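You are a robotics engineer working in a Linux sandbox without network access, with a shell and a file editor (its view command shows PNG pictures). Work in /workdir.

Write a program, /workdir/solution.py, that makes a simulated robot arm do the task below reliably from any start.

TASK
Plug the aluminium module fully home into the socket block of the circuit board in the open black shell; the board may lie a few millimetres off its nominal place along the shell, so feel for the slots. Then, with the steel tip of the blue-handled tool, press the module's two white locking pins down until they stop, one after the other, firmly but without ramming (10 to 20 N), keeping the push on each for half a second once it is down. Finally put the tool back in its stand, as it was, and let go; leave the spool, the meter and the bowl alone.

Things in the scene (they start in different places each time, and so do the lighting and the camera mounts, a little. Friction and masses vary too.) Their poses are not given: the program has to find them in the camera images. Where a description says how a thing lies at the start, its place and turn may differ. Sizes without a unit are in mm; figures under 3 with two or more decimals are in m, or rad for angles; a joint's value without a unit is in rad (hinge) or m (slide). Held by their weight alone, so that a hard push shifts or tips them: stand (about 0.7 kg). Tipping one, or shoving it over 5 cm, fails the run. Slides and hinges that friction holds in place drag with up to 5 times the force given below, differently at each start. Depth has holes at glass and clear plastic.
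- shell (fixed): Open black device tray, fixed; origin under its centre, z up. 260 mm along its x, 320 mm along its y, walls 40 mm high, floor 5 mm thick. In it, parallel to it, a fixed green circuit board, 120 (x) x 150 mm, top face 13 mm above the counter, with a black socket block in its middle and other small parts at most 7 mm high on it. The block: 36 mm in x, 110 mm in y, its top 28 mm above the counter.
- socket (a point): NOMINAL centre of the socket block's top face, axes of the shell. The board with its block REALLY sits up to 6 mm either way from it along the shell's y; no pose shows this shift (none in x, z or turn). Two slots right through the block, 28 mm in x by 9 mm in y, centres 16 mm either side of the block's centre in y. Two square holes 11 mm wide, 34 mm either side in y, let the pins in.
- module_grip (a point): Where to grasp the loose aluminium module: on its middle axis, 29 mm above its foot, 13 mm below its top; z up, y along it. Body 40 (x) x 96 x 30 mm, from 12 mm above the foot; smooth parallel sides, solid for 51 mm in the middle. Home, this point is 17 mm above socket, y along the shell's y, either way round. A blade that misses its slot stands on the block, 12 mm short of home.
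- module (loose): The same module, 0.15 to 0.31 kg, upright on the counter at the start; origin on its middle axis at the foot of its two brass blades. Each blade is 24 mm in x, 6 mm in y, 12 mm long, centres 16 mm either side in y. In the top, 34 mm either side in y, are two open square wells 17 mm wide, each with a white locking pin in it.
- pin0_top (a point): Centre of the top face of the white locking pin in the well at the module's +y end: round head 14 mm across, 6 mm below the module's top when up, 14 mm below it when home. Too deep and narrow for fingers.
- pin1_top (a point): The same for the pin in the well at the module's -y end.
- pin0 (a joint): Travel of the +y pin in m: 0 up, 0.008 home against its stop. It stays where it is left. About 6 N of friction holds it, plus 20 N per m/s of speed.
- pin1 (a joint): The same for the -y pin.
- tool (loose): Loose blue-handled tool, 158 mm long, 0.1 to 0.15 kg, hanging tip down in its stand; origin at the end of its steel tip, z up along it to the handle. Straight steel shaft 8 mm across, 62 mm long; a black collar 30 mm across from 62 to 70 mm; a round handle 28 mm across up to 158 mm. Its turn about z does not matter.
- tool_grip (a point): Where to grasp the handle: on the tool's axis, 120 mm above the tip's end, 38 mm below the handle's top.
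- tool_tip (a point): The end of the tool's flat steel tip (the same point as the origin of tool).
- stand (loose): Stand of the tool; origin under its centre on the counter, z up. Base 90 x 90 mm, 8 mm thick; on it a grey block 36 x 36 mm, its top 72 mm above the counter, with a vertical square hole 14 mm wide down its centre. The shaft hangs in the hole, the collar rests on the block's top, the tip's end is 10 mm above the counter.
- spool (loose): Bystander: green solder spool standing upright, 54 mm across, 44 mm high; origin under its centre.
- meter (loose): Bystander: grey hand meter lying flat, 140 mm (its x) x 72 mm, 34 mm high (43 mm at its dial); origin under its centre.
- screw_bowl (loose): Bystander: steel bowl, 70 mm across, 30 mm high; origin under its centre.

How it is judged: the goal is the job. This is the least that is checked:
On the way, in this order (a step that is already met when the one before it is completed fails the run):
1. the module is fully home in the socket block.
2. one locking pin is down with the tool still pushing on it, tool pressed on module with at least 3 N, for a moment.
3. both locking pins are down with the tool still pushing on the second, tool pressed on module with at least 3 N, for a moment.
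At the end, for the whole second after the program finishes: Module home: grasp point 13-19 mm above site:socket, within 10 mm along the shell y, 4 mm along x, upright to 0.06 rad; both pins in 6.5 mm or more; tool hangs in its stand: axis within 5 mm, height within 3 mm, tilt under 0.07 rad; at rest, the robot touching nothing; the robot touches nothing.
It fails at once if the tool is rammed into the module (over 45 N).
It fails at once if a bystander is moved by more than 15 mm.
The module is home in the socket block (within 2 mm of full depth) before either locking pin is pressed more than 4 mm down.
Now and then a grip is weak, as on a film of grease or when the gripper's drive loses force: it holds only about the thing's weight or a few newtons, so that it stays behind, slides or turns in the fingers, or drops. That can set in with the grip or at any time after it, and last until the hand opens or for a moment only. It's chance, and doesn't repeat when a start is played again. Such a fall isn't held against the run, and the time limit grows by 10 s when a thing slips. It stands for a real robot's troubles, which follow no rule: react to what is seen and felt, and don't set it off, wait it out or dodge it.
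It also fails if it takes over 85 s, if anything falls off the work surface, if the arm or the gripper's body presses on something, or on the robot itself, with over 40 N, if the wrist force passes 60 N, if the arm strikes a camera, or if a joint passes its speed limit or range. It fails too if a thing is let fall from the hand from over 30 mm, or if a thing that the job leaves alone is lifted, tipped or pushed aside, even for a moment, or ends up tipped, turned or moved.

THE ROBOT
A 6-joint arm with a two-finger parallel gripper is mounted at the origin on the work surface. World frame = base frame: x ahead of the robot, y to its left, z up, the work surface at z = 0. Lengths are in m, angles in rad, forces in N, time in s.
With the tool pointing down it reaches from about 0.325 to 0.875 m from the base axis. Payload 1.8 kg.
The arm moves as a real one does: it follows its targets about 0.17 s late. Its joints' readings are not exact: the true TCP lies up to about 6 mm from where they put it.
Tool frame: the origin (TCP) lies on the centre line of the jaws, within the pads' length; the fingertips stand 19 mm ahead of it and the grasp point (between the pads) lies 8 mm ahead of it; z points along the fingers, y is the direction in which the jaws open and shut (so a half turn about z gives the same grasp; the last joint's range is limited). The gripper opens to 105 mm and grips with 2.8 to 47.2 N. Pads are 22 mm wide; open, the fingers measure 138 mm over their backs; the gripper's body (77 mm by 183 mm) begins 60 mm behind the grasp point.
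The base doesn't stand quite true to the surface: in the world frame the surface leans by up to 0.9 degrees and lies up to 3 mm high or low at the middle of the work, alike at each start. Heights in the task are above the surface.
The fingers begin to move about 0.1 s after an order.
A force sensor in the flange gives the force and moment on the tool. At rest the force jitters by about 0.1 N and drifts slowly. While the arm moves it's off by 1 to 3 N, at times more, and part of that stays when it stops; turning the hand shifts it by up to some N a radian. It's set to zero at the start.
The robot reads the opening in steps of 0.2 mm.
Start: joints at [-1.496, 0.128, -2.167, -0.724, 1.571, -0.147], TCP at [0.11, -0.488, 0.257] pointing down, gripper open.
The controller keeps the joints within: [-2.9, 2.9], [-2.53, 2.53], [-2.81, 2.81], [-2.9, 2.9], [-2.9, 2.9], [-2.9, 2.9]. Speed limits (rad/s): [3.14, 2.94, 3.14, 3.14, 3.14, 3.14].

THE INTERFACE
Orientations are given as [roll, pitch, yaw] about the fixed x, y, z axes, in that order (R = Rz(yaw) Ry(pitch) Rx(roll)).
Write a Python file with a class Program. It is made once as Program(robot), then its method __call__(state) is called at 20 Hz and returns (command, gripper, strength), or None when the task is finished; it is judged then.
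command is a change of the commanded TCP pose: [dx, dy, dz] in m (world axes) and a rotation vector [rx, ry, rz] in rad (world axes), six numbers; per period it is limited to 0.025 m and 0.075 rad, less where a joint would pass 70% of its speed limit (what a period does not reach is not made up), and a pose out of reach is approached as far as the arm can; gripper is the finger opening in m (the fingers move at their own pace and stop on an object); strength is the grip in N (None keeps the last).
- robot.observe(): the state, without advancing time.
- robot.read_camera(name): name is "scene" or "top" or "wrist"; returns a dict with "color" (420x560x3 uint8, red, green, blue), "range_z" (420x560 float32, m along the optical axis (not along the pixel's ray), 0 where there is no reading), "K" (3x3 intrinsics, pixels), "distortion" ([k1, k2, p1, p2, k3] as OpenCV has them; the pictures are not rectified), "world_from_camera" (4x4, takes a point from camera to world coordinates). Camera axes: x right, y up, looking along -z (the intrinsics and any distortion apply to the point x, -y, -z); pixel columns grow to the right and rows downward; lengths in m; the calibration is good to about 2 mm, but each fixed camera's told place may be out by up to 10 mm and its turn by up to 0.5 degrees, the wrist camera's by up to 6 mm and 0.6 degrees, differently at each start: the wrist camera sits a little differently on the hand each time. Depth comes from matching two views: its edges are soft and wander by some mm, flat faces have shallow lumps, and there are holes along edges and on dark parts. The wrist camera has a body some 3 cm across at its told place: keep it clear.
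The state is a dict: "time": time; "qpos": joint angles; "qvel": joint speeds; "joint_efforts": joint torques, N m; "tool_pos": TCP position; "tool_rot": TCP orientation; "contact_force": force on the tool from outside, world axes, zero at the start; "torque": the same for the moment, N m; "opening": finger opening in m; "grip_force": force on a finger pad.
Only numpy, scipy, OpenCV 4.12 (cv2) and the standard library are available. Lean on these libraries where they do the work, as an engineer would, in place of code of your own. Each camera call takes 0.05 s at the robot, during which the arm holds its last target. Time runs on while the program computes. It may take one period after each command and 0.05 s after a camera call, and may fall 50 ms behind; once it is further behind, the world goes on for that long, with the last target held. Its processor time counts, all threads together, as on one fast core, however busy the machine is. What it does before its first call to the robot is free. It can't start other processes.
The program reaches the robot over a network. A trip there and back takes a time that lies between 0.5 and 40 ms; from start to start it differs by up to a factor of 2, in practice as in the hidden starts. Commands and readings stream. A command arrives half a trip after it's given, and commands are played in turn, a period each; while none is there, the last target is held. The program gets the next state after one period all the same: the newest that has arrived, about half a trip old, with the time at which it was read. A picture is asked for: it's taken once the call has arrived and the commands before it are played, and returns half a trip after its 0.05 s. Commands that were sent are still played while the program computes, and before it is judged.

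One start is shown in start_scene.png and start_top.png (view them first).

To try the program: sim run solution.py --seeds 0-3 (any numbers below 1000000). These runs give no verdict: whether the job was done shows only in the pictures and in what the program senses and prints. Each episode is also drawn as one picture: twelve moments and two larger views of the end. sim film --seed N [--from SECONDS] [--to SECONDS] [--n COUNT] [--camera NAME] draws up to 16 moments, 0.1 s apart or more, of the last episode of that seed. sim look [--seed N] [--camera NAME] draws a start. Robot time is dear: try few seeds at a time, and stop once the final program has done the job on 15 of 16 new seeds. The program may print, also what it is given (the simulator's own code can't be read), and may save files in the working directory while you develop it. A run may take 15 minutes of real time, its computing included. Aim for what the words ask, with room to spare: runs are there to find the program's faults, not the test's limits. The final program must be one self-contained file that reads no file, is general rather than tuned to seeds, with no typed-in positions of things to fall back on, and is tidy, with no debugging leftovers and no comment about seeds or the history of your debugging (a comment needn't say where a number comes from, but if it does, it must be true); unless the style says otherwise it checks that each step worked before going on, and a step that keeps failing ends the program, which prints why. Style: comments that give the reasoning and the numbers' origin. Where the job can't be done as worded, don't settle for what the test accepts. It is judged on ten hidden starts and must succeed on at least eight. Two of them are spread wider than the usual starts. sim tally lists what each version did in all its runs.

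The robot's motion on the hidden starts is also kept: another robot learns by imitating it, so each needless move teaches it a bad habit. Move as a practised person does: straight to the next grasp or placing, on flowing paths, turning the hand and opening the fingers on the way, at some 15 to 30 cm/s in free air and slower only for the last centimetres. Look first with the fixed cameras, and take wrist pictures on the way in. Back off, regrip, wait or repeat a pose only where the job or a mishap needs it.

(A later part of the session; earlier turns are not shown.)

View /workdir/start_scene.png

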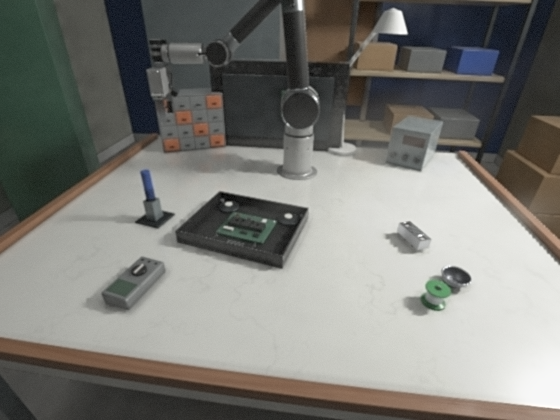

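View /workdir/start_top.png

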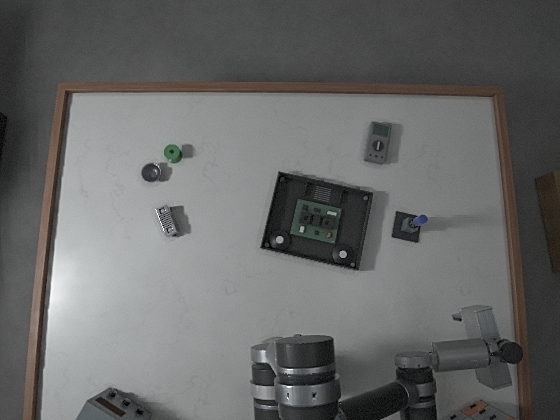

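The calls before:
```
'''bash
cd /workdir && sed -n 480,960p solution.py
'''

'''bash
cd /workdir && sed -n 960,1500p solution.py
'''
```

```text
    heights = points[(abs(points) < [slack, slack, 8 * MM]).all(1), 2]
    if len(heights) < 150:
        return None
    pose, fit = match_face(view, guess @ frame(z=commonest(heights)), POST_STENCIL, slack,
                           np.arange(-5, 6) * 0.08)
    return pose if fit > 0.35 else None


def find_held_tool(view):
    """The tool's tip in the hand's frame (z along the tool), or None.

    The axis is fitted to the handle and the shaft; the handle's top gives the place along it.
    """
    points = view.cloud(view.hand)[view.valid].astype(float)
    # A strip between the pads, up to the gripper's body.
    points = points[(abs(points[:, 1]) < 9 * MM) & (abs(points[:, 0]) < 45 * MM)
                    & (points[:, 2] < 50 * MM) & (points[:, 2] > -TOOL_LENGTH - 10 * MM)]
    if (points[:, 2] > -30 * MM).sum() < 300:
        return None
    top = np.percentile(points[:, 2], 97)
    side = points[(points[:, 2] < top - 8 * MM) & (points[:, 2] > top - 55 * MM)]
    slope, front = np.polyfit(side[:, 2], side[:, 0], 1)
    pose = frame(front + slope * top - HANDLE_RADIUS, 0, top, pitch=np.arctan(slope))
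    for _ in range(2):
        local = apply(inv(pose), points)
        off_axis = np.hypot(local[:, 0], local[:, 1])
        lid = local[(off_axis < 9 * MM) & (local[:, 2] > -8 * MM), 2]
        if len(lid) < 30:
            return None
        pose = pose @ frame(z=np.median(lid))
        along = TOOL_LENGTH + local[:, 2] - np.median(lid)
        on_handle = (along > SHAFT + COLLAR) & (along < TOOL_LENGTH - 5 * MM)
        on_shaft = (along > 5 * MM) & (along < SHAFT / 2)
        radius = np.where(on_handle, HANDLE_RADIUS, SHAFT_RADIUS)
        use = np.flatnonzero((on_handle & (np.arange(len(along)) % 8 == 0) | on_shaft)
                             & (abs(off_axis - radius) < 6 * MM))

        def moved(p):       # the jaws leave it no room to lean towards a pad
            return pose @ frame(p[0], p[1], pitch=p[2])

        fit = least_squares(
            lambda p: np.hypot(*apply(inv(moved(p)), points[use]).T[:2]) - radius[use],
            np.zeros(3), loss="soft_l1", f_scale=0.5 * MM, x_scale=[MM, MM, 0.01], max_nfev=8)
        pose = moved(fit.x)
    return pose @ frame(z=-TOOL_LENGTH)


def find_fallen_module(view, board):
    """The module wherever it has come to lie: (which face is up, that face's pose), or None.

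    The face is "top", "side" (its y then points away from the blades) or "bottom".
    """
    points, local = view.cloud(), view.cloud(board)
    height = local[..., 2] + BOARD_TOP
    block = (abs(local[..., :2]) < BLOCK_SIZE / 2 + 4 * MM).all(-1) & (height < BLOCK_TOP + 4 * MM)
    wall = abs((abs(local[..., :2]) - SHELL_SIZE / 2).max(-1)) < 14 * MM
    wall &= height < SHELL_TOP + 3 * MM
    blobs, _ = ndimage.label(grow(view.valid & (height > 23 * MM) & (height < 0.11) & ~block & ~wall, 1))
    best, best_fit = None, 0.62             # measured: 0.7 and more on the module
    for label in np.flatnonzero(np.bincount(blobs.ravel())[1:] > 1000) + 1:
        patch = points[(blobs == label) & view.valid]
        middle = frame(*np.median(patch, axis=0))
        plane = main_plane(apply(inv(middle), patch), max_tilt=0.85)
        if plane is None:
            continue
        flat = apply(inv(middle @ plane), patch)
        centre, _, _, yaw = bounding_box(flat[abs(flat[:, 2]) < 1.5 * MM, :2])
        for face, shape in (("top", MODULE_STENCIL), ("side", SIDE_STENCIL)):
            pose, fit = match_face(view, middle @ plane @ frame(*centre, yaw=yaw), shape, 20 * MM,
                                   np.arange(-4, 5) * 0.035)
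            if fit > best_fit:
                best, best_fit = (face, pose), fit
    if best is None:
        return None
    face, pose = best
    x, y, z = view.cloud(pose)[view.valid].T
    at_blade = abs(abs(x) - BLADE_AT) < 4 * MM
    if (at_blade & (abs(y) < 10 * MM) & (abs(z - BLADE) < 5 * MM)).sum() > 60:
        return "bottom", pose
    if face == "side":
        # The 24 mm blades end 8 mm under the side face; what lies between them too is no blade.
        beside = (abs(abs(y) - BODY / 2 - 7 * MM) < 4 * MM) & (abs(z + 9 * MM) < 4 * MM)
        if np.sign(y[beside & at_blade]).sum() > np.sign(y[beside & (abs(x) < 8 * MM)]).sum():
            pose = pose @ frame(yaw=np.pi)
    return face, pose


def find_fallen_tool(view):
    """The pose of the tool's tip (z along the tool, y level) wherever it lies, or None."""
    red, _, blue = cv2.split(cv2.GaussianBlur(view.color, (3, 3), 0).astype(np.float32))
    cloud = view.cloud().astype(float)
    # The pads mirror the blue, but they are nearer than 19 cm.
    is_blue = ((blue - red) / (blue + 20) > 0.2) & (view.depth > 0.19)
    blobs, count = ndimage.label(grow(is_blue, 1))
    if not count:
        return None
    handle = cloud[ndimage.binary_erosion(blobs == 1 + np.bincount(blobs.ravel())[1:].argmax(),
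                                          iterations=2) & view.valid]
    if len(handle) < 300:
        return None
    middle = handle.mean(0)
    axis = np.linalg.svd(handle - middle, full_matrices=False)[2][0]
    start = frame(*middle - [0, 0, 0.7 * HANDLE_RADIUS]) @ tipped(axis)

    def moved(p):
        return start @ frame(p[0], p[1], pitch=p[2], roll=p[3])

    pose = moved(least_squares(
        lambda p: np.hypot(*apply(inv(moved(p)), handle[::3]).T[:2]) - HANDLE_RADIUS,
        np.zeros(4), loss="cauchy", f_scale=0.5 * MM, x_scale=[MM, MM, 0.01, 0.01]).x)
    points = cloud[view.valid]
    x, y, z = apply(inv(pose), points).T
    off_axis = np.hypot(x, y)

    def shaft_seen(end):
        """Millimetres beyond that end of the handle with something on the axis and air round it."""
        def filled(mask):
            return np.histogram(end * z[mask], 20, (60 * MM, 100 * MM))[0] > 1
        ring = (off_axis > SHAFT_RADIUS + 4 * MM) & (off_axis < SHAFT_RADIUS + 6 * MM) & upper
        return 2 * (filled(off_axis < SHAFT_RADIUS + 2 * MM) & ~filled(ring)).sum()

    upper = points[:, 2] > pose[2, 3] + z * pose[2, 2]      # leaves out what the tool lies on
    lead = shaft_seen(-1) - shaft_seen(1)
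    if abs(lead) < 10:
        return None
    up = np.sign(lead)
    on_handle = upper & (off_axis < HANDLE_RADIUS + MM) & (abs(z) < 70 * MM) & is_blue[view.valid]
    top = np.percentile(up * z[on_handle], 99)
    axis = up * pose[:3, 2]
    return frame(*pose[:3, 3] + (top - TOOL_LENGTH) * axis,
                 yaw=np.arctan2(-axis[1], -axis[0]), pitch=-np.arccos(axis[2]))


# ------------------------------------------------------------------------------ motion

class Stroke:
    """One smooth move of the hand's six coordinates. Strokes add up where they overlap, which
    rounds the corners of a path and lets a correction blend into a move that is under way."""

    def __init__(self, change, start, duration, ramp, bow):
        self.change, self.start, self.duration, self.bow = change, start, duration, bow
        self.ramp, self.end = min(ramp, duration / 2), start + duration

    def progress(self, time):
        """0 to 1, at a steady speed between two half-cosine ramps."""
        ramp = self.ramp

        def run_up(t):
            within = np.clip(t, 0, ramp)
            return (within - ramp / np.pi * np.sin(np.pi * within / ramp)) / 2 + max(t - ramp, 0)

        t = np.clip(time - self.start, 0, self.duration)
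        return (run_up(t) - run_up(t - self.duration + ramp)) / (self.duration - ramp)

    def remaining(self, time):
        done = self.progress(time)
        return self.change * (1 - done) - self.bow * 4 * done * (1 - done)


def stroke_time(distance, pace):
    speed, ramp = pace
    if distance > speed * ramp:
        return distance / speed + ramp
    return max(2 * np.sqrt(distance * ramp / speed), 0.25)


class Arm:
    """The hand's commanded path and its senses, in the counter's frame.

    `goal` is where the strokes end and `sent` is the last target, both as from coords(); `hand`
    is the pose as read. The methods that take time are generators of one command per period.
    """

    def __init__(self, robot):
        self.robot = robot
        self.counter = np.eye(4)            # the counter's frame in the world
        self.strokes, self.clock, self.sink = [], 0.0, 0.0
        self.opening, self.held_width = None, None
        self.forces, self.grips, self.tare = deque(maxlen=5), deque(maxlen=3), np.zeros(3)

    def sense(self, state):
        self.state = state
        tool = frame(*state["tool_pos"], *state["tool_rot"][::-1])
        self.hand = inv(self.counter) @ tool @ FLIP
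        self.forces.append(np.array(state["contact_force"]))
        self.grips.append(state["grip_force"])

    def calibrate(self):
        """Find the wrist camera's mount and the counter; returns the fixed cameras' views."""
        shots = {name: self.robot.read_camera(name) for name in ("wrist", "scene", "top")}
        self.mount = self.told_mount = inv(self.hand) @ shots["wrist"]["world_from_camera"] @ FLIP
        # Each camera may be turned by half a degree, so the counter's lean is the mean of what
        # the three see, and the wrist camera is turned to agree with that.
        leans = [counter_plane(self.view(name, shot))[:2] for name, shot in shots.items()]
        lean = np.mean(leans, axis=0)
        turn = tipped([*-lean, 1]) @ inv(tipped([*-leans[0], 1]))
        self.mount = self.told_mount.copy()
        self.mount[:3, :3] = (inv(self.hand) @ turn @ self.hand @ self.told_mount)[:3, :3]
        shift = mount_error(View("wrist", shots["wrist"], self.mount), self.state["opening"])
        self.mount = frame(*shift) @ self.mount
        # The counter's height is the wrist camera's, as that shares the arm's error.
        self.counter = frame(z=counter_plane(self.view("wrist", shots["wrist"]))[2]) @ tipped([*-lean, 1])
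        self.sense(self.state)
        self.goal = coords(self.hand)
        self.sent = self.goal.copy()
        self.opening = self.state["opening"]
        return [self.view(name, shots[name]) for name in ("top", "scene")]

    def view(self, name, shot):
        camera = inv(self.counter) @ shot["world_from_camera"] @ FLIP
        if name != "wrist":
            return View(name, shot, camera)
        hand = camera @ inv(self.told_mount)
        return View(name, shot, hand @ self.mount, hand)

    def look(self, name="wrist"):
        return self.view(name, self.robot.read_camera(name))

    @property
    def z(self):
        return self.hand[2, 3]

    @property
    def force(self):
        return self.forces[-1] - self.tare

    @property
    def weak_grip(self):
        return max(self.grips) < GRIP / 2

    def zero_force(self):
        """The sensor wanders by some N with every move, so it is zeroed just before a contact."""
        self.tare = np.median(self.forces, axis=0)

    def step(self):
        self.clock += PERIOD
        self.goal[2] -= self.sink * PERIOD
        self.strokes = [s for s in self.strokes if s.end > self.clock]
        target = self.goal - sum(s.remaining(self.clock) for s in self.strokes)
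        before, after = self.counter @ frame(*self.sent), self.counter @ frame(*target)
        turn = Rotation.from_matrix(after[:3, :3] @ before[:3, :3].T).as_rotvec()
        self.sent = target
        yield np.r_[after[:3, 3] - before[:3, 3], turn], self.opening, GRIP
        if self.held_width and self.state["opening"] < self.held_width - 8 * MM:
            self.halt()
            self.held_width = None
            raise Mishap("it slipped out of the fingers")

    def run(self, leave=0.0):
        """Play the strokes until only `leave` seconds of them are left."""
        while any(s.end - self.clock > leave for s in self.strokes):
            yield from self.step()
            backing_off = self.goal[2] > self.z + 5 * MM
            if np.linalg.norm(self.forces[-1]) > BUMP and not backing_off:
                self.halt()
                self.goal[:3] = self.hand[:3, 3]
                raise Mishap("the hand ran into something")

    def wait(self, seconds):
        for _ in range(round(seconds / PERIOD)):
            yield from self.step()

    def settle(self, within=1.5 * MM):
        """Play all strokes and let the arm catch up."""
        yield from self.run()
        for _ in range(6):
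            if np.linalg.norm(self.hand[:3, 3] - self.goal[:3]) < within:
                break
            yield from self.step()

    def halt(self):
        self.strokes, self.sink, self.goal = [], 0.0, self.sent.copy()

    def add(self, change, delay, duration, pace, bow=0.0):
        stroke = Stroke(change, self.clock + delay, duration, pace[1], bow)
        self.strokes.append(stroke)
        self.goal = self.goal + change
        return stroke

    def lift_to(self, z, pace=FREE, delay=0.0):
        change = np.array([0, 0, z - self.goal[2], 0, 0, 0])
        return self.add(change, delay, stroke_time(abs(change[2]), pace), pace)

    def glide_to(self, pose, pace=FREE, delay=0.0):
        """Move across to `pose` and turn the hand to it, the way round that the wrist allows."""
        target = coords(pose)
        bearing = np.arctan2(target[1], target[0])
        target[3] = bearing + wrap(target[3] - bearing)
        change = (target - self.goal) * [1, 1, 0, 1, 1, 1]
        # A straight line may cut too near the base: then bow it outwards.
        share = np.linspace(0, 1, 21)[:, None]
        line, bow = self.goal[:2] + share * change[:2], np.zeros(6)
        least = min(MIN_RADIUS, *np.linalg.norm(line[[0, -1]], axis=1)) - MM
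        while np.linalg.norm(line + 4 * share * (1 - share) * bow[:2], axis=1).min() < least:
            bow[:2] += 10 * MM * line[10] / np.linalg.norm(line[10])
        duration = max(stroke_time(np.linalg.norm(change[:2]), pace),
                       stroke_time(np.linalg.norm(change[3:]), TURN))
        return self.add(change, delay, duration, pace, bow)

    def glide_short_of(self, pose, short, pace=FREE, delay=0.0):
        """Glide to a little before `pose`, so that what follows turns the base the same way.

        Measured: the base joint overshoots by up to 1.5 mm, and to turn back it sticks for
        2 mm and then jumps. Either is more than a slot's play.
        """
        x, y = pose[:2, 3]
        back = np.sign(x * self.goal[1] - y * self.goal[0]) * short / np.hypot(x, y)
        return self.glide_to(frame(-y * back, x * back) @ pose, pace, delay)

    def draw_out(self, z):
        """Lift out of a hole. Measured: the shoulder is the last joint to break loose, which even
        at the gentle pace swings the hand 4 mm towards the base. Aiming outwards halves that."""
        outwards = self.goal[:2] / np.linalg.norm(self.goal[:2])
        self.add(np.r_[2.5 * MM * outwards, 0, 0, 0, 0], 0, 0.3, GENTLE)
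        return self.lift_to(z, GENTLE)

    def dive(self, z):
        """Start down, so as to pass z at the feeling speed. A stop on the way would let the
        joints stick, and they break loose one by one, which throws the hand 2 mm sideways."""
        distance = self.goal[2] - z
        if distance > 8 * MM:
            duration = stroke_time(distance - 8 * MM, GENTLE)
            self.add(np.array([0, 0, FEEL_SPEED * duration - distance, 0, 0, 0]), 0, duration, GENTLE)
        self.sink = FEEL_SPEED

    def feel_down(self, z, limit):
        """Go down until the target is at z; returns False if the force passes `limit` first."""
        self.sink = FEEL_SPEED
        while self.sent[2] > z + self.sink * PERIOD / 2:
            if self.force[2] > limit:
                # Take back the part of the descent that the lagging arm has not made yet.
                self.halt()
                self.goal[2] = max(self.goal[2], self.z - MM)
                return False
            yield from self.step()
        self.sink = 0.0
        return True

    def enter(self, mouth):
        """Feel down through a hole whose mouth is met with the hand at the height `mouth`;
        returns False if what is held stands on the rim. The arm is 3 mm behind its target."""
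        if not (yield from self.feel_down(mouth, 2 * TOUCH)):
            return False
        self.zero_force()
        return (yield from self.feel_down(mouth - 6 * MM, TOUCH))

    def lean(self, force):
        """One period of working towards a downward push of `force`."""
        self.goal[2] += FORCE_GAIN * (self.force[2] - force) * PERIOD
        yield from self.step()

    def set_down(self, z):
        """Lower what is held until it rests, which is expected at z; returns whether it does."""
        if not (yield from self.feel_down(z, TOUCH)):
            return True
        for _ in range(30):
            yield from self.lean(2.5 * TOUCH)
            if self.force[2] > TOUCH:
                return True
        return False

    def grasp(self, width):
        self.opening = 0.0
        yield from self.wait(0.2)           # the fingers start 0.1 s after the order
        for _ in range(20):
            before = self.state["opening"]
            yield from self.step()
            if self.state["grip_force"] > 1 and abs(self.state["opening"] - before) < MM:
                break
        if abs(self.state["opening"] - width) > 4 * MM:
            raise Mishap(f"the fingers closed to {self.state['opening'] / MM:.0f} mm")
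        self.held_width = self.state["opening"]
        # The arm is at rest: take out what the sum of the commands has drifted from its reading.
        drift = self.hand[:3, 3] - self.sent[:3]
        self.sent[:3] += drift
        self.goal[:3] += drift

    def release(self, opening):
        self.held_width, self.opening = None, opening
        start = self.state["opening"]
        for _ in range(15):
            yield from self.step()
            if self.state["opening"] > min(start + 2 * MM, opening - MM):
                break


# ------------------------------------------------------------------------------ the job

def twist(pose):
    """About the last joint's angle with the hand at `pose`."""
    x, y, _, yaw = coords(pose)[:4]
    return wrap(yaw - np.arctan2(y, x))


def within_reach(hand):
    """Whether the arm gets to a slanted pose with its forearm clear of the counter.

    The lengths are fitted to the joint readings: the shoulder is 0.28 m up, upper arm and forearm
    span 0.14 to 0.71 m, and two links of 0.2 m at right angles lead from there to the TCP.
    """
    wrist = apply(hand, np.array([0, 0, 0.2]))
    radius = np.hypot(*wrist[:2])
    pitch = np.arctan2(hand[:2, 2] @ wrist[:2] / radius, hand[2, 2])
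    out, up = radius - 0.2 * np.cos(pitch), wrist[2] + 0.2 * np.sin(pitch)
    return abs(twist(hand)) < MAX_TWIST and up > 0.075 and 0.15 < np.hypot(out, up - 0.28) < 0.7


def either_way(pose):
    """The pose and its half turn, as far as the last joint can reach them."""
    return [p for p in (pose, pose @ frame(yaw=np.pi)) if abs(twist(p)) < MAX_TWIST]


def level(pose):
    return frame(*coords(pose)[:4])


class Program:
    """The steps of the job. Kept up to date are the poses of `module`, `board`, `handle` (its
    top) and `stand` (the hole's mouth), and, in the hand's frame, `in_hand` (the module) and
    `tip` (the tool)."""

    def __init__(self, robot):
        self.arm = Arm(robot)
        self.survey = self.module = self.board = self.handle = self.stand = None
        self.in_hand = self.tip = self.lost_at = None
        self.pins_left, self.located = [-1, 1], False
        self.commands = self.job()

    def __call__(self, state):
        self.arm.sense(state)
        try:
            return next(self.commands, None)
        except (Failure, Mishap) as reason:
            print(f"Stopped: {reason}.")
            return None

    def report(self, text):
        print(f"{self.arm.state['time']:5.1f} s  {text}")

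    def job(self):
        self.look_round()
        yield from self.persist("plugging the module in", self.fit_module, self.recover_module)
        yield from self.persist("the work with the tool", self.use_tool, self.recover_tool)
        self.report("The module is home, both pins are down and the tool is back in its stand.")

    def look_round(self):
        """The rough layout from the top camera and, for what that misses, the scene camera."""
        for view in self.arm.calibrate():
            survey = Survey(view)
            self.survey = self.survey or survey
            if self.board is None:
                self.board = survey.board()
            if self.handle is None:
                self.handle = survey.handle()
            if self.module is None and self.board is not None:
                self.module = survey.module(self.board)
            missing = [name for name, pose in (("board", self.board), ("tool", self.handle),
                                               ("module", self.module)) if pose is None]
            if not missing:
                return
        raise Failure(f"the fixed cameras do not show the {missing[0]}")

    def persist(self, name, attempt, recover):
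        for count in range(TRIES):
            try:
                if count:
                    yield from recover()
                return (yield from attempt())
            except Mishap as mishap:
                self.arm.halt()
                self.lost_at = self.arm.hand
                self.report(f"Mishap in {name}: {mishap}.")
        raise Failure(f"{name} failed {TRIES} times")

    def sight(self, find, guess, name):
        """Measure a thing on the way in; failing that, once more from the end of the move."""
        for _ in range(2):
            view = self.arm.look()
            pose = find(view, guess)
            if pose is not None:
                return pose, view
```

```text
                return pose, view
            yield from self.arm.settle()
        raise Mishap(f"the {name} is not where it was expected")

    def passes_tool(self, path):
        """Where on a path the hand, which reaches 10 cm from its axis, is too near the tall tool."""
        return np.linalg.norm(path - self.handle[:2, 3], axis=1) < 0.15

    # ---- the module

    def fit_module(self):
        if not self.arm.held_width:
            yield from self.pick_module()
        yield from self.plug_module()

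    def pick_module(self):
        arm = self.arm
        # Of the two ways round at the module and at the socket, take the least turning.
        now = twist(frame(*arm.goal))
        self.module, self.board = min(
            ((m, b) for m in either_way(self.module) for b in either_way(self.board)),
            key=lambda pair: abs(twist(pair[0]) - now) + 2 * abs(twist(pair[1]) - twist(pair[0])))
        arm.opening = MODULE_SIZE[1] + CLEAR_OPENING
        above = self.module @ frame(z=60 * MM)
        glide = arm.glide_to(above)
        # Come down during the end of the glide, but only once past the tool.
        times = np.arange(0, glide.duration, PERIOD)
        path = np.array([arm.goal - glide.remaining(arm.clock + t) for t in times])
        start = [0, glide.duration + 0.25 - stroke_time(abs(above[2, 3] - arm.goal[2]), FREE),
                 *times[self.passes_tool(path[:, :2])]]
        arm.lift_to(above[2, 3], delay=max(start))
        yield from arm.run(leave=0.45)
        rough = self.module
        self.module, view = yield from self.sight(find_module, rough, "module")
        if self.module[2, 2] > np.cos(0.04):        # upright, within the depth's lumps
            self.module = level(self.module)
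        if not self.located:                        # the top camera's error is much the same all over
            offset = frame(*(self.module - rough)[:3, 3])
            self.board, self.handle, self.located = offset @ self.board, offset @ self.handle, True
        # Open less if a neighbour stands where a finger, 17 mm thick, is to go down.
        x, y, z = view.cloud(self.module)[view.valid].T
        beside = abs(y[(abs(x) < 15 * MM) & (abs(y) > 28 * MM) & (abs(z + 5 * MM) < 20 * MM)])
        if len(beside) > 20:
            room = 2 * (np.partition(beside, 20)[20] - 20 * MM)
            arm.opening = np.clip(room, MODULE_SIZE[1] + 10 * MM, arm.opening)
        grasp = self.module @ frame(z=GRASP_AHEAD - MODULE_GRIP)
        arm.glide_to(grasp, NEAR)
        arm.lift_to(grasp[2, 3], NEAR)
        yield from arm.settle(within=5 * MM)        # the fingers take 0.25 s to get there
        yield from arm.grasp(MODULE_SIZE[1])
        self.in_hand = inv(arm.hand) @ self.module

    def home(self):
        """The hand's pose with the module home."""
        return self.board @ frame(z=HOME_TOP) @ inv(self.in_hand)

    def sight_socket(self):
        """Measure the board and the held module in one picture, so that the camera's errors
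        cancel. Returns whether both were seen."""
        view = self.arm.look()
        module = find_module(view, view.hand @ self.in_hand, slack=15 * MM, rise=30 * MM,
                             max_tilt=0.7, max_turn=0)
        board = find_board(view, self.board)
        if module is not None:
            # The jaws fix the rest: it can only slide between the pads or turn about their axis.
            x, y, z, _, pitch, _ = coords(inv(view.hand) @ module)
            self.in_hand = frame(x, y, z, pitch=pitch)
        if board is not None:
            self.board = board
        return module is not None and board is not None

    def plug_module(self):
        arm = self.arm
        # The blades pass 20 mm above the tallest bystander (44 mm), or above the tool if need be.
        high = self.passes_tool(np.linspace(arm.goal[:2], self.board[:2, 3], 30)).any()
        foot = (TOOL_TOP if high else 44 * MM) + 20 * MM
        rise = arm.lift_to(self.home()[2, 3] + foot - (BLOCK_TOP - BLADE), NEAR)
        arm.glide_short_of(self.home(), 12 * MM, delay=rise.duration - 0.55)
        yield from self.test_grip()
        yield from arm.run(leave=0.25)
        if not self.sight_socket():
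            yield from arm.settle()
            if not self.sight_socket():
                raise Mishap("the board or the held module is not seen")
        arm.glide_short_of(self.home(), 3 * MM, NEAR)
        arm.zero_force()
        arm.dive(self.home()[2, 3] + BLADE + 5 * MM)
        # In dim light that picture is smeared by up to 3 mm, so take another at low speed.
        yield from arm.wait(0.45)
        self.sight_socket()
        arm.glide_to(self.home(), CRAWL)
        home = self.home()[2, 3]
        if not (yield from arm.enter(home + BLADE)):
            yield from self.feel_for_slots(home + BLADE)
        yield from arm.set_down(home)
        if arm.z > home + 3 * MM:
            raise Mishap("the module sticks short of home")

        self.module = arm.hand @ self.in_hand
        yield from arm.release(MODULE_SIZE[1] + CLEAR_OPENING)
        arm.lift_to(ABOVE_TOOL)
        yield from arm.wait(0.3)
        module = find_module(arm.look(), self.module)
        if module is None:
            raise Mishap("the module is not seen in the socket")
        offset = (inv(self.board) @ module)[:3, 3] - [0, 0, HOME_TOP]
        if (abs(offset) > np.array([4, 4, 2]) * MM).any() or module[2, 2] < np.cos(0.04):
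            raise Mishap("the module is not home")
        self.module = level(module)

    def test_grip(self):
        """Watch the grip while the module is still over its place; if weak, put it back."""
        arm = self.arm
        start = arm.hand
        while arm.strokes and np.linalg.norm(arm.hand[:2, 3] - start[:2, 3]) < 10 * MM:
            yield from arm.step()
            if arm.weak_grip:
                arm.halt()
                arm.glide_to(start, NEAR)
                arm.dive(start[2, 3] + 25 * MM)     # it may have slid down by that much
                yield from arm.wait(LAG)
                arm.zero_force()
                yield from arm.set_down(start[2, 3])
                yield from arm.release(MODULE_SIZE[1] + CLEAR_OPENING)
                raise Mishap("the grip is weak")
            if np.linalg.norm(arm.goal[:2] - start[:2, 3]) < 30 * MM:
                return

    def feel_for_slots(self, mouth):
        """The blades stand on the block: slide them over it, pressing lightly, until they drop.

        A still picture says where to start. The slots leave 3 mm of play along the block and
        4 mm across it, so the sweeps lie 3 mm apart; the last covers the 6 mm that the board may
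        be off. The joints stick under load, so the slide is steered by the arm's reading, and
        the push is only ever added to.
        """
        arm = self.arm
        self.report("The blades stand on the block; feeling for the slots.")
        yield from arm.wait(LAG)
        self.sight_socket()
        for spot in ((0, 0), (3, 0), (-3, 0), (-3, 3), (3, 3), (3, -3), (-3, -3), (-7, 0), (7, 0)):
            place = self.home()[:2, 3] + self.board[:2, :2] @ spot * MM
            for _ in range(round(3 / PERIOD)):
                if arm.z < mouth - 3 * MM:
                    arm.goal[:2] = arm.hand[:2, 3]
                    return
                way = place - arm.hand[:2, 3]
                if arm.force[2] > 0.75 * TOUCH:
                    if np.linalg.norm(way) < MM or np.linalg.norm(arm.force[:2]) > BUMP:
                        break
                    arm.goal[:2] += way / np.linalg.norm(way) * 0.007 * PERIOD
                yield from arm.lean(max(2 * TOUCH, arm.force[2]))
        raise Mishap("the slots were not felt")

    def recover_module(self):
        """If it is still held, it is simply tried again; else it is looked for from above."""
        arm = self.arm
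        if arm.held_width:
            return
        for _ in range(3):                  # upside down, it needs two rolls and a last look
            face, pose = yield from self.search(
                lambda view: find_fallen_module(view, self.board), 0.15,
                lambda survey: survey.module(self.board), "module")
            if face == "top":
                self.module = pose
                return
            self.report(f"The module lies {face} up; rolling it upright.")
            yield from self.roll_module(face, pose)
        raise Failure("the module will not stand upright")

    def roll_module(self, face, pose):
        """Take the toppled module by its ends and set it down a quarter turn further upright."""
        arm = self.arm
        # The body's middle: how far below the face it is now, and how high it will stand.
        half_width = MODULE_SIZE[1] / 2
        depth, height = (half_width, BLADE + BODY / 2) if face == "side" else (BODY / 2, half_width)
        if face == "bottom" and pose[:2, 1] @ pose[:2, 3] < 0:
            pose = pose @ frame(yaw=np.pi)      # either side may go up: lean away from the base
        to_body = frame(z=-depth) @ frame(yaw=-np.pi / 2, pitch=-np.pi / 2)

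        def measure(view):
            found = find_fallen_module(view, self.board)
            return found[1] @ to_body if found is not None and found[0] == face else None

        # Leaning more than 55 degrees to set it down, the hand's body would meet the counter.
        held = yield from self.pick_aslant(pose @ to_body, measure, MODULE_SIZE[0],
                                           ((np.pi, 55), (0, 55)))
        # The hand's body and camera reach 18 cm back, so they get the middle of the free place.
        upright = self.sideways(frame(*self.survey.free_spot(arm.goal[:2]), height))
        place = upright @ inv(held)
        back = place[:2, 2] / np.linalg.norm(place[:2, 2])
        place = frame(*-70 * MM * back) @ place
        arm.glide_to(place)
        yield from arm.settle(within=5 * MM)
        arm.zero_force()
        arm.dive(place[2, 3] + 12 * MM)
        yield from arm.set_down(place[2, 3] - 12 * MM)
        yield from arm.release(MAX_OPENING)
        arm.lift_to(arm.goal[2] + 50 * MM, GENTLE)
        yield from arm.run(leave=0.4)
        self.lost_at = place

    # ---- after a fall

    def search(self, find, height, rough_place, name):
        """Look for a dropped thing: where it was lost, where the top camera sees it, in the shell."""
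        arm = self.arm

        def places():
            yield self.lost_at, height
            rough = rough_place(Survey(arm.look("top")))
            if rough is not None:
                yield rough, ABOVE_TOOL
            yield self.board, ABOVE_TOOL

        yield from arm.release(max(arm.opening, arm.state["opening"] + 10 * MM))
        for place, z in places():
            rise = arm.lift_to(z)
            yield from arm.run(leave=min(0.4, rise.duration))
            arm.opening = max(arm.opening, MODULE_SIZE[1] + CLEAR_OPENING)
            arm.glide_to(self.facing(place))
            yield from arm.settle(within=5 * MM)
            found = find(arm.look())
            if found is not None:
                return found
        raise Failure(f"the {name} is lost")

    def pick_aslant(self, body, measure, width, ways):
        """Lift a lying thing so that it can be stood upright; returns its pose in the hand.

        `body` is in its middle, with z the way that is to be up, y across the jaws and x upwards;
        measure(view) finds it anew. The hand leans 20 degrees or more to take the thing, and so
        it has to lean only by the rest of the quarter turn, the slant, to stand it upright.
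        `ways` lists, best first, the hand's turn (0 ends with the camera below, pi with it on
        top) and the greatest slant for it, in degrees.
        """
        arm = self.arm

        def grasp_on(body):
            grasps = []
            for turn, most in ways:
                slant = np.clip(np.arccos(body[2, 2]) - np.radians(20), 0, np.radians(most))
                # 4 mm above the middle, the fingertips' corners clear the ground even at the tool.
                grasp = body @ frame(x=4 * MM, pitch=slant) @ frame(z=GRASP_AHEAD, yaw=turn)
                if grasp[2, 2] > 0.6 and within_reach(grasp):
                    grasps.append(grasp)
            if not grasps:
                raise Failure("the dropped thing lies where the hand cannot take it")
            # Leaning over 35 degrees, the hand's body comes down to the height of the walls.
            return max(grasps, key=lambda grasp: min(grasp[2, 2], np.cos(np.radians(36))))

        arm.opening = min(width + CLEAR_OPENING / 2, MAX_OPENING)
        glide = arm.glide_to(grasp_on(body))
        arm.lift_to(grasp_on(body)[2, 3] + 90 * MM, delay=glide.duration / 2)
        yield from arm.settle()
        # It may have rolled on, and the arm's error changes as the hand leans.
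        fresh = measure(arm.look())
        if fresh is not None and fresh[:3, 2] @ body[:3, 2] > 0:
            body = fresh
        grasp = grasp_on(body)
        arm.glide_to(grasp)
        yield from arm.run(leave=0.3)
        arm.zero_force()
        # A finger may meet a wall, so feel the way from that height on.
        arm.dive(max(grasp[2, 3] + 15 * MM, SHELL_TOP + TIPS_AHEAD + 10 * MM))
        if not (yield from arm.feel_down(grasp[2, 3], 1.5 * TOUCH)) and arm.z > grasp[2, 3] + 7 * MM:
            raise Mishap("something is in the fingers' way")
        yield from arm.grasp(width)
        # The jaws have centred it and turned it square to themselves.
        x, _, z = (inv(arm.hand) @ body)[:3, 3]
        up = arm.hand[:3, :3].T @ body[:3, 2]
        arm.lift_to(ABOVE_TOOL + 15 * MM, NEAR)
        yield from arm.run(leave=0.4)
        return frame(x, 0, z, pitch=np.arctan2(up[0], up[2]))

    def sideways(self, pose):
        """Turn `pose` so that a slanted hand leans sideways. Leaning it towards the base would
        bring the forearm down on the counter."""
        x, y, z = pose[:3, 3]
        return frame(x, y, z, np.arctan2(y, x) + np.copysign(np.pi / 2, twist(frame(*self.arm.goal))))

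    # ---- the tool

    def use_tool(self):
        if self.pins_left and not self.arm.held_width:
            yield from self.pick_tool()
        for count, end in enumerate(self.pins_left.copy()):
            yield from self.press_pin(end, arriving=count == 0)
        if self.arm.held_width:
            yield from self.return_tool()
        yield from self.check_tool()

    def facing(self, pose):
        """The round tool leaves the hand's turn free: keep it, if the last joint allows."""
        x, y, z = pose[:3, 3]
        bearing = np.arctan2(y, x)
        return frame(x, y, z, bearing + np.clip(self.arm.goal[3] - bearing, -MAX_TWIST, MAX_TWIST))

    def pick_tool(self):
        arm = self.arm
        arm.opening = 2 * HANDLE_RADIUS + CLEAR_OPENING + 10 * MM
        arm.glide_to(self.facing(self.handle))
        yield from arm.run(leave=0.1)
        self.handle, _ = yield from self.sight(find_handle, self.handle, "tool")
        grasp = self.facing(self.handle) @ frame(z=GRASP_AHEAD - TOOL_GRIP)
        arm.glide_to(grasp, NEAR)
        arm.lift_to(grasp[2, 3], NEAR)
        yield from arm.wait(0.2)
        mouth = self.handle @ frame(z=STAND_TOP - TOOL_TOP)
        stand = find_stand(arm.look(), mouth, np.arange(0, np.pi / 2, 0.07))
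        self.stand = mouth if stand is None else stand
        yield from arm.settle(within=5 * MM)
        yield from arm.grasp(2 * HANDLE_RADIUS)
        self.tip = frame(z=self.handle[2, 3] - TOOL_LENGTH - arm.z)

        # Draw it out, and see that it has come along before moving sideways.
        arm.draw_out(arm.goal[2] + SHAFT + 18 * MM)
        yield from arm.run(leave=0.45)
        expected = self.tip[2, 3]
        if not self.sight_tip(arm.look()) or self.tip[2, 3] < expected - 5 * MM or arm.weak_grip:
            arm.halt()
            yield from self.hang_tool(slow_for=20 * MM)     # it may be sliding still
            raise Mishap("the grip on the tool is weak")

    def sight_tip(self, view):
        tip = find_held_tool(view)
        if tip is not None:
            self.tip = tip
        return tip is not None

    def tip_on(self, pose):
        """The hand's pose that has the tool upright, with its tip at `pose`."""
        return pose @ inv(self.tip)

    def press_pin(self, end, arriving):
        """The far pin (-1) goes first: from there the camera sees the whole module."""
        arm = self.arm

        def rim():
            return self.tip_on(self.module @ frame(x=end * WELL_AT))

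        arm.glide_to(rim(), FREE if arriving else NEAR)
        yield from arm.run(leave=0.2)
        if arriving:
            view = arm.look()
            module = find_module(view, self.module, slack=10 * MM, max_turn=0)
            if module is not None and end < 0:
                self.module[:3, 3] = module[:3, 3]
            self.sight_tip(view)
            arm.glide_to(rim(), NEAR)
        top = rim()[2, 3]
        arm.zero_force()
        arm.dive(top + 4 * MM)
        if not (yield from arm.enter(top)):
            raise Mishap("the tip missed the well")
        for _ in range(TRIES):
            if (yield from self.push_pin(rim()[2, 3] - PIN_UP - PIN_TRAVEL)):
                break
            yield from self.regrip()
        else:
            raise Failure("the tool keeps sliding in the fingers")
        self.pins_left.remove(end)
        # Move on as soon as the tip is out of the well.
        rise = arm.draw_out(rim()[2, 3] + 10 * MM)
        yield from arm.wait(0.55 * rise.duration)

    def push_pin(self, stop):
        """Push the pin to its stop, which is expected with the hand at the height `stop`, and
        hold it there. Returns False if the hand gets past that, for then the tool is sliding."""
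        arm = self.arm
        # The arm gives under the push: a target 2 mm past the stop makes 7 to 15 N (measured).
        yield from arm.feel_down(stop - 2 * MM, 20.0)
        # The pin is still moving, so this is its drag; only the stop can bear more than that.
        drag = np.median(arm.forces, axis=0)[2] - arm.tare[2]
        push = np.clip(drag + TOUCH, PRESS, MAX_PRESS)
        still, peak = deque(maxlen=round(HOLD / PERIOD) + 1), 0.0
        for _ in range(round(7 / PERIOD)):
            yield from arm.lean(push)
            peak = max(peak, arm.force[2])
            if arm.z < stop - 3.5 * MM:     # measured: at the stop it reads up to 2 mm lower
                return False
            if arm.force[2] < push - TOUCH / 2:
                still.clear()
            still.append(arm.z)
            if len(still) == still.maxlen and np.ptp(still) < 0.5 * MM and arm.z < stop + 2 * MM:
                self.report(f"Pin down: drag {drag:.1f} N, held with {arm.force[2]:.1f} N, "
                            f"peak {peak:.1f} N.")
                return True
        raise Mishap("the pin does not come to its stop")

    def regrip(self):
        """The tool stands on the pin: loosen the fingers, slide them back up and close again."""
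        arm = self.arm
        self.report("The tool slides in the fingers; gripping it afresh.")
        self.sight_tip(arm.look())
        slid = self.tip[2, 3] + TOOL_LENGTH - TOOL_GRIP + GRASP_AHEAD
        yield from arm.release(2 * HANDLE_RADIUS + 3 * MM)
        arm.draw_out(arm.z + max(slid, 0))
        arm.glide_to(frame(*arm.sent), GENTLE, delay=0.4)
        yield from arm.settle()
        yield from arm.grasp(2 * HANDLE_RADIUS)
        if not self.sight_tip(arm.look()):
            raise Mishap("the tool is not seen in the hand")
        arm.zero_force()

    def return_tool(self):
        arm = self.arm
        if self.aslant:
            # Stop 4 cm back, where the hole is inside the picture.
            hand = self.over_stand()
            back = 40 * MM * hand[:2, 2] / np.linalg.norm(hand[:2, 2])
            glide = arm.glide_to(frame(*back) @ hand)
            arm.lift_to(hand[2, 3] + 18 * MM, NEAR, glide.duration - 0.3)
            yield from arm.settle()
            stand = find_mouth(arm.look(), self.stand)
        else:
            arm.glide_to(self.over_stand())
            arm.lift_to(self.over_stand()[2, 3] + 18 * MM, NEAR)
            yield from arm.run(leave=0.15)
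            view = arm.look()
            stand = find_stand(view, self.stand)
            self.sight_tip(view)
        if stand is not None:
            self.stand = stand
        yield from self.hang_tool()
        self.handle = self.stand @ frame(z=TOOL_TOP - STAND_TOP)
        rise = arm.lift_to(ABOVE_TOOL, NEAR)
        if self.aslant:
            arm.glide_to(self.facing(self.handle), delay=rise.duration)

    @property
    def aslant(self):
        """Whether the tool is held as it was picked up after a fall."""
        return self.tip[2, 2] < np.cos(0.3)

    def over_stand(self):
        """The hand's pose with the tip in the mouth of the stand's hole."""
        return self.tip_on(self.sideways(self.stand) if self.aslant else self.facing(self.stand))

    def hang_tool(self, slow_for=3 * MM):
        """Lower the tool into the stand until its collar rests, and let go."""
        arm = self.arm
        mouth = self.over_stand()
        top, seat = mouth[2, 3], mouth[2, 3] - SHAFT
        arm.glide_to(mouth, NEAR)
        yield from arm.run(leave=0.4)
        arm.zero_force()
        arm.dive(top + 4 * MM)
        if not (yield from arm.enter(top)):
            raise Mishap("the tip missed the stand's hole")
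        arm.dive(seat + slow_for)
        yield from arm.set_down(seat)
        if arm.z > seat + slow_for + 2 * MM:
            raise Mishap("the tool sticks in the stand")
        yield from arm.release(2 * HANDLE_RADIUS + CLEAR_OPENING)

    def check_tool(self):
        yield from self.arm.settle(within=3 * MM)
        handle = find_handle(self.arm.look(), self.handle)
        if handle is None or (abs(handle - self.handle)[:3, 3] > np.array([6, 6, 2.5]) * MM).any():
            raise Mishap("the tool does not hang in its stand")

    def recover_tool(self):
        """End with the tool held upright and clear of everything, or hanging in its stand."""
        arm = self.arm
        if arm.held_width:
            arm.draw_out(self.tip_on(self.stand)[2, 3] + 18 * MM)
            yield from arm.run()
        else:
            grip = frame(z=TOOL_LENGTH - TOOL_GRIP)

            def fallen(view):
                tip = find_fallen_tool(view)
                return None if tip is None else tip @ grip

            def anywhere(view):
                handle = find_handle(view, self.handle)
                if handle is not None:
                    return "in its stand", handle
                body = fallen(view)
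                return None if body is None else ("fallen", body)

            where, pose = yield from self.search(anywhere, ABOVE_TOOL, Survey.fallen_tool, "tool")
            if where == "in its stand":
                self.handle = pose
                return
            self.report("The tool has fallen; taking it back to its stand.")
            # From below, the camera sees the stand. Beyond these slants it would come down among
            # the bystanders or, when on top, take the last joint to its limit.
            held = yield from self.pick_aslant(pose, fallen, 2 * HANDLE_RADIUS, ((0, 80), (np.pi, 65)))
            self.tip = held @ inv(grip)
        if self.aslant:
            yield from self.return_tool()
```

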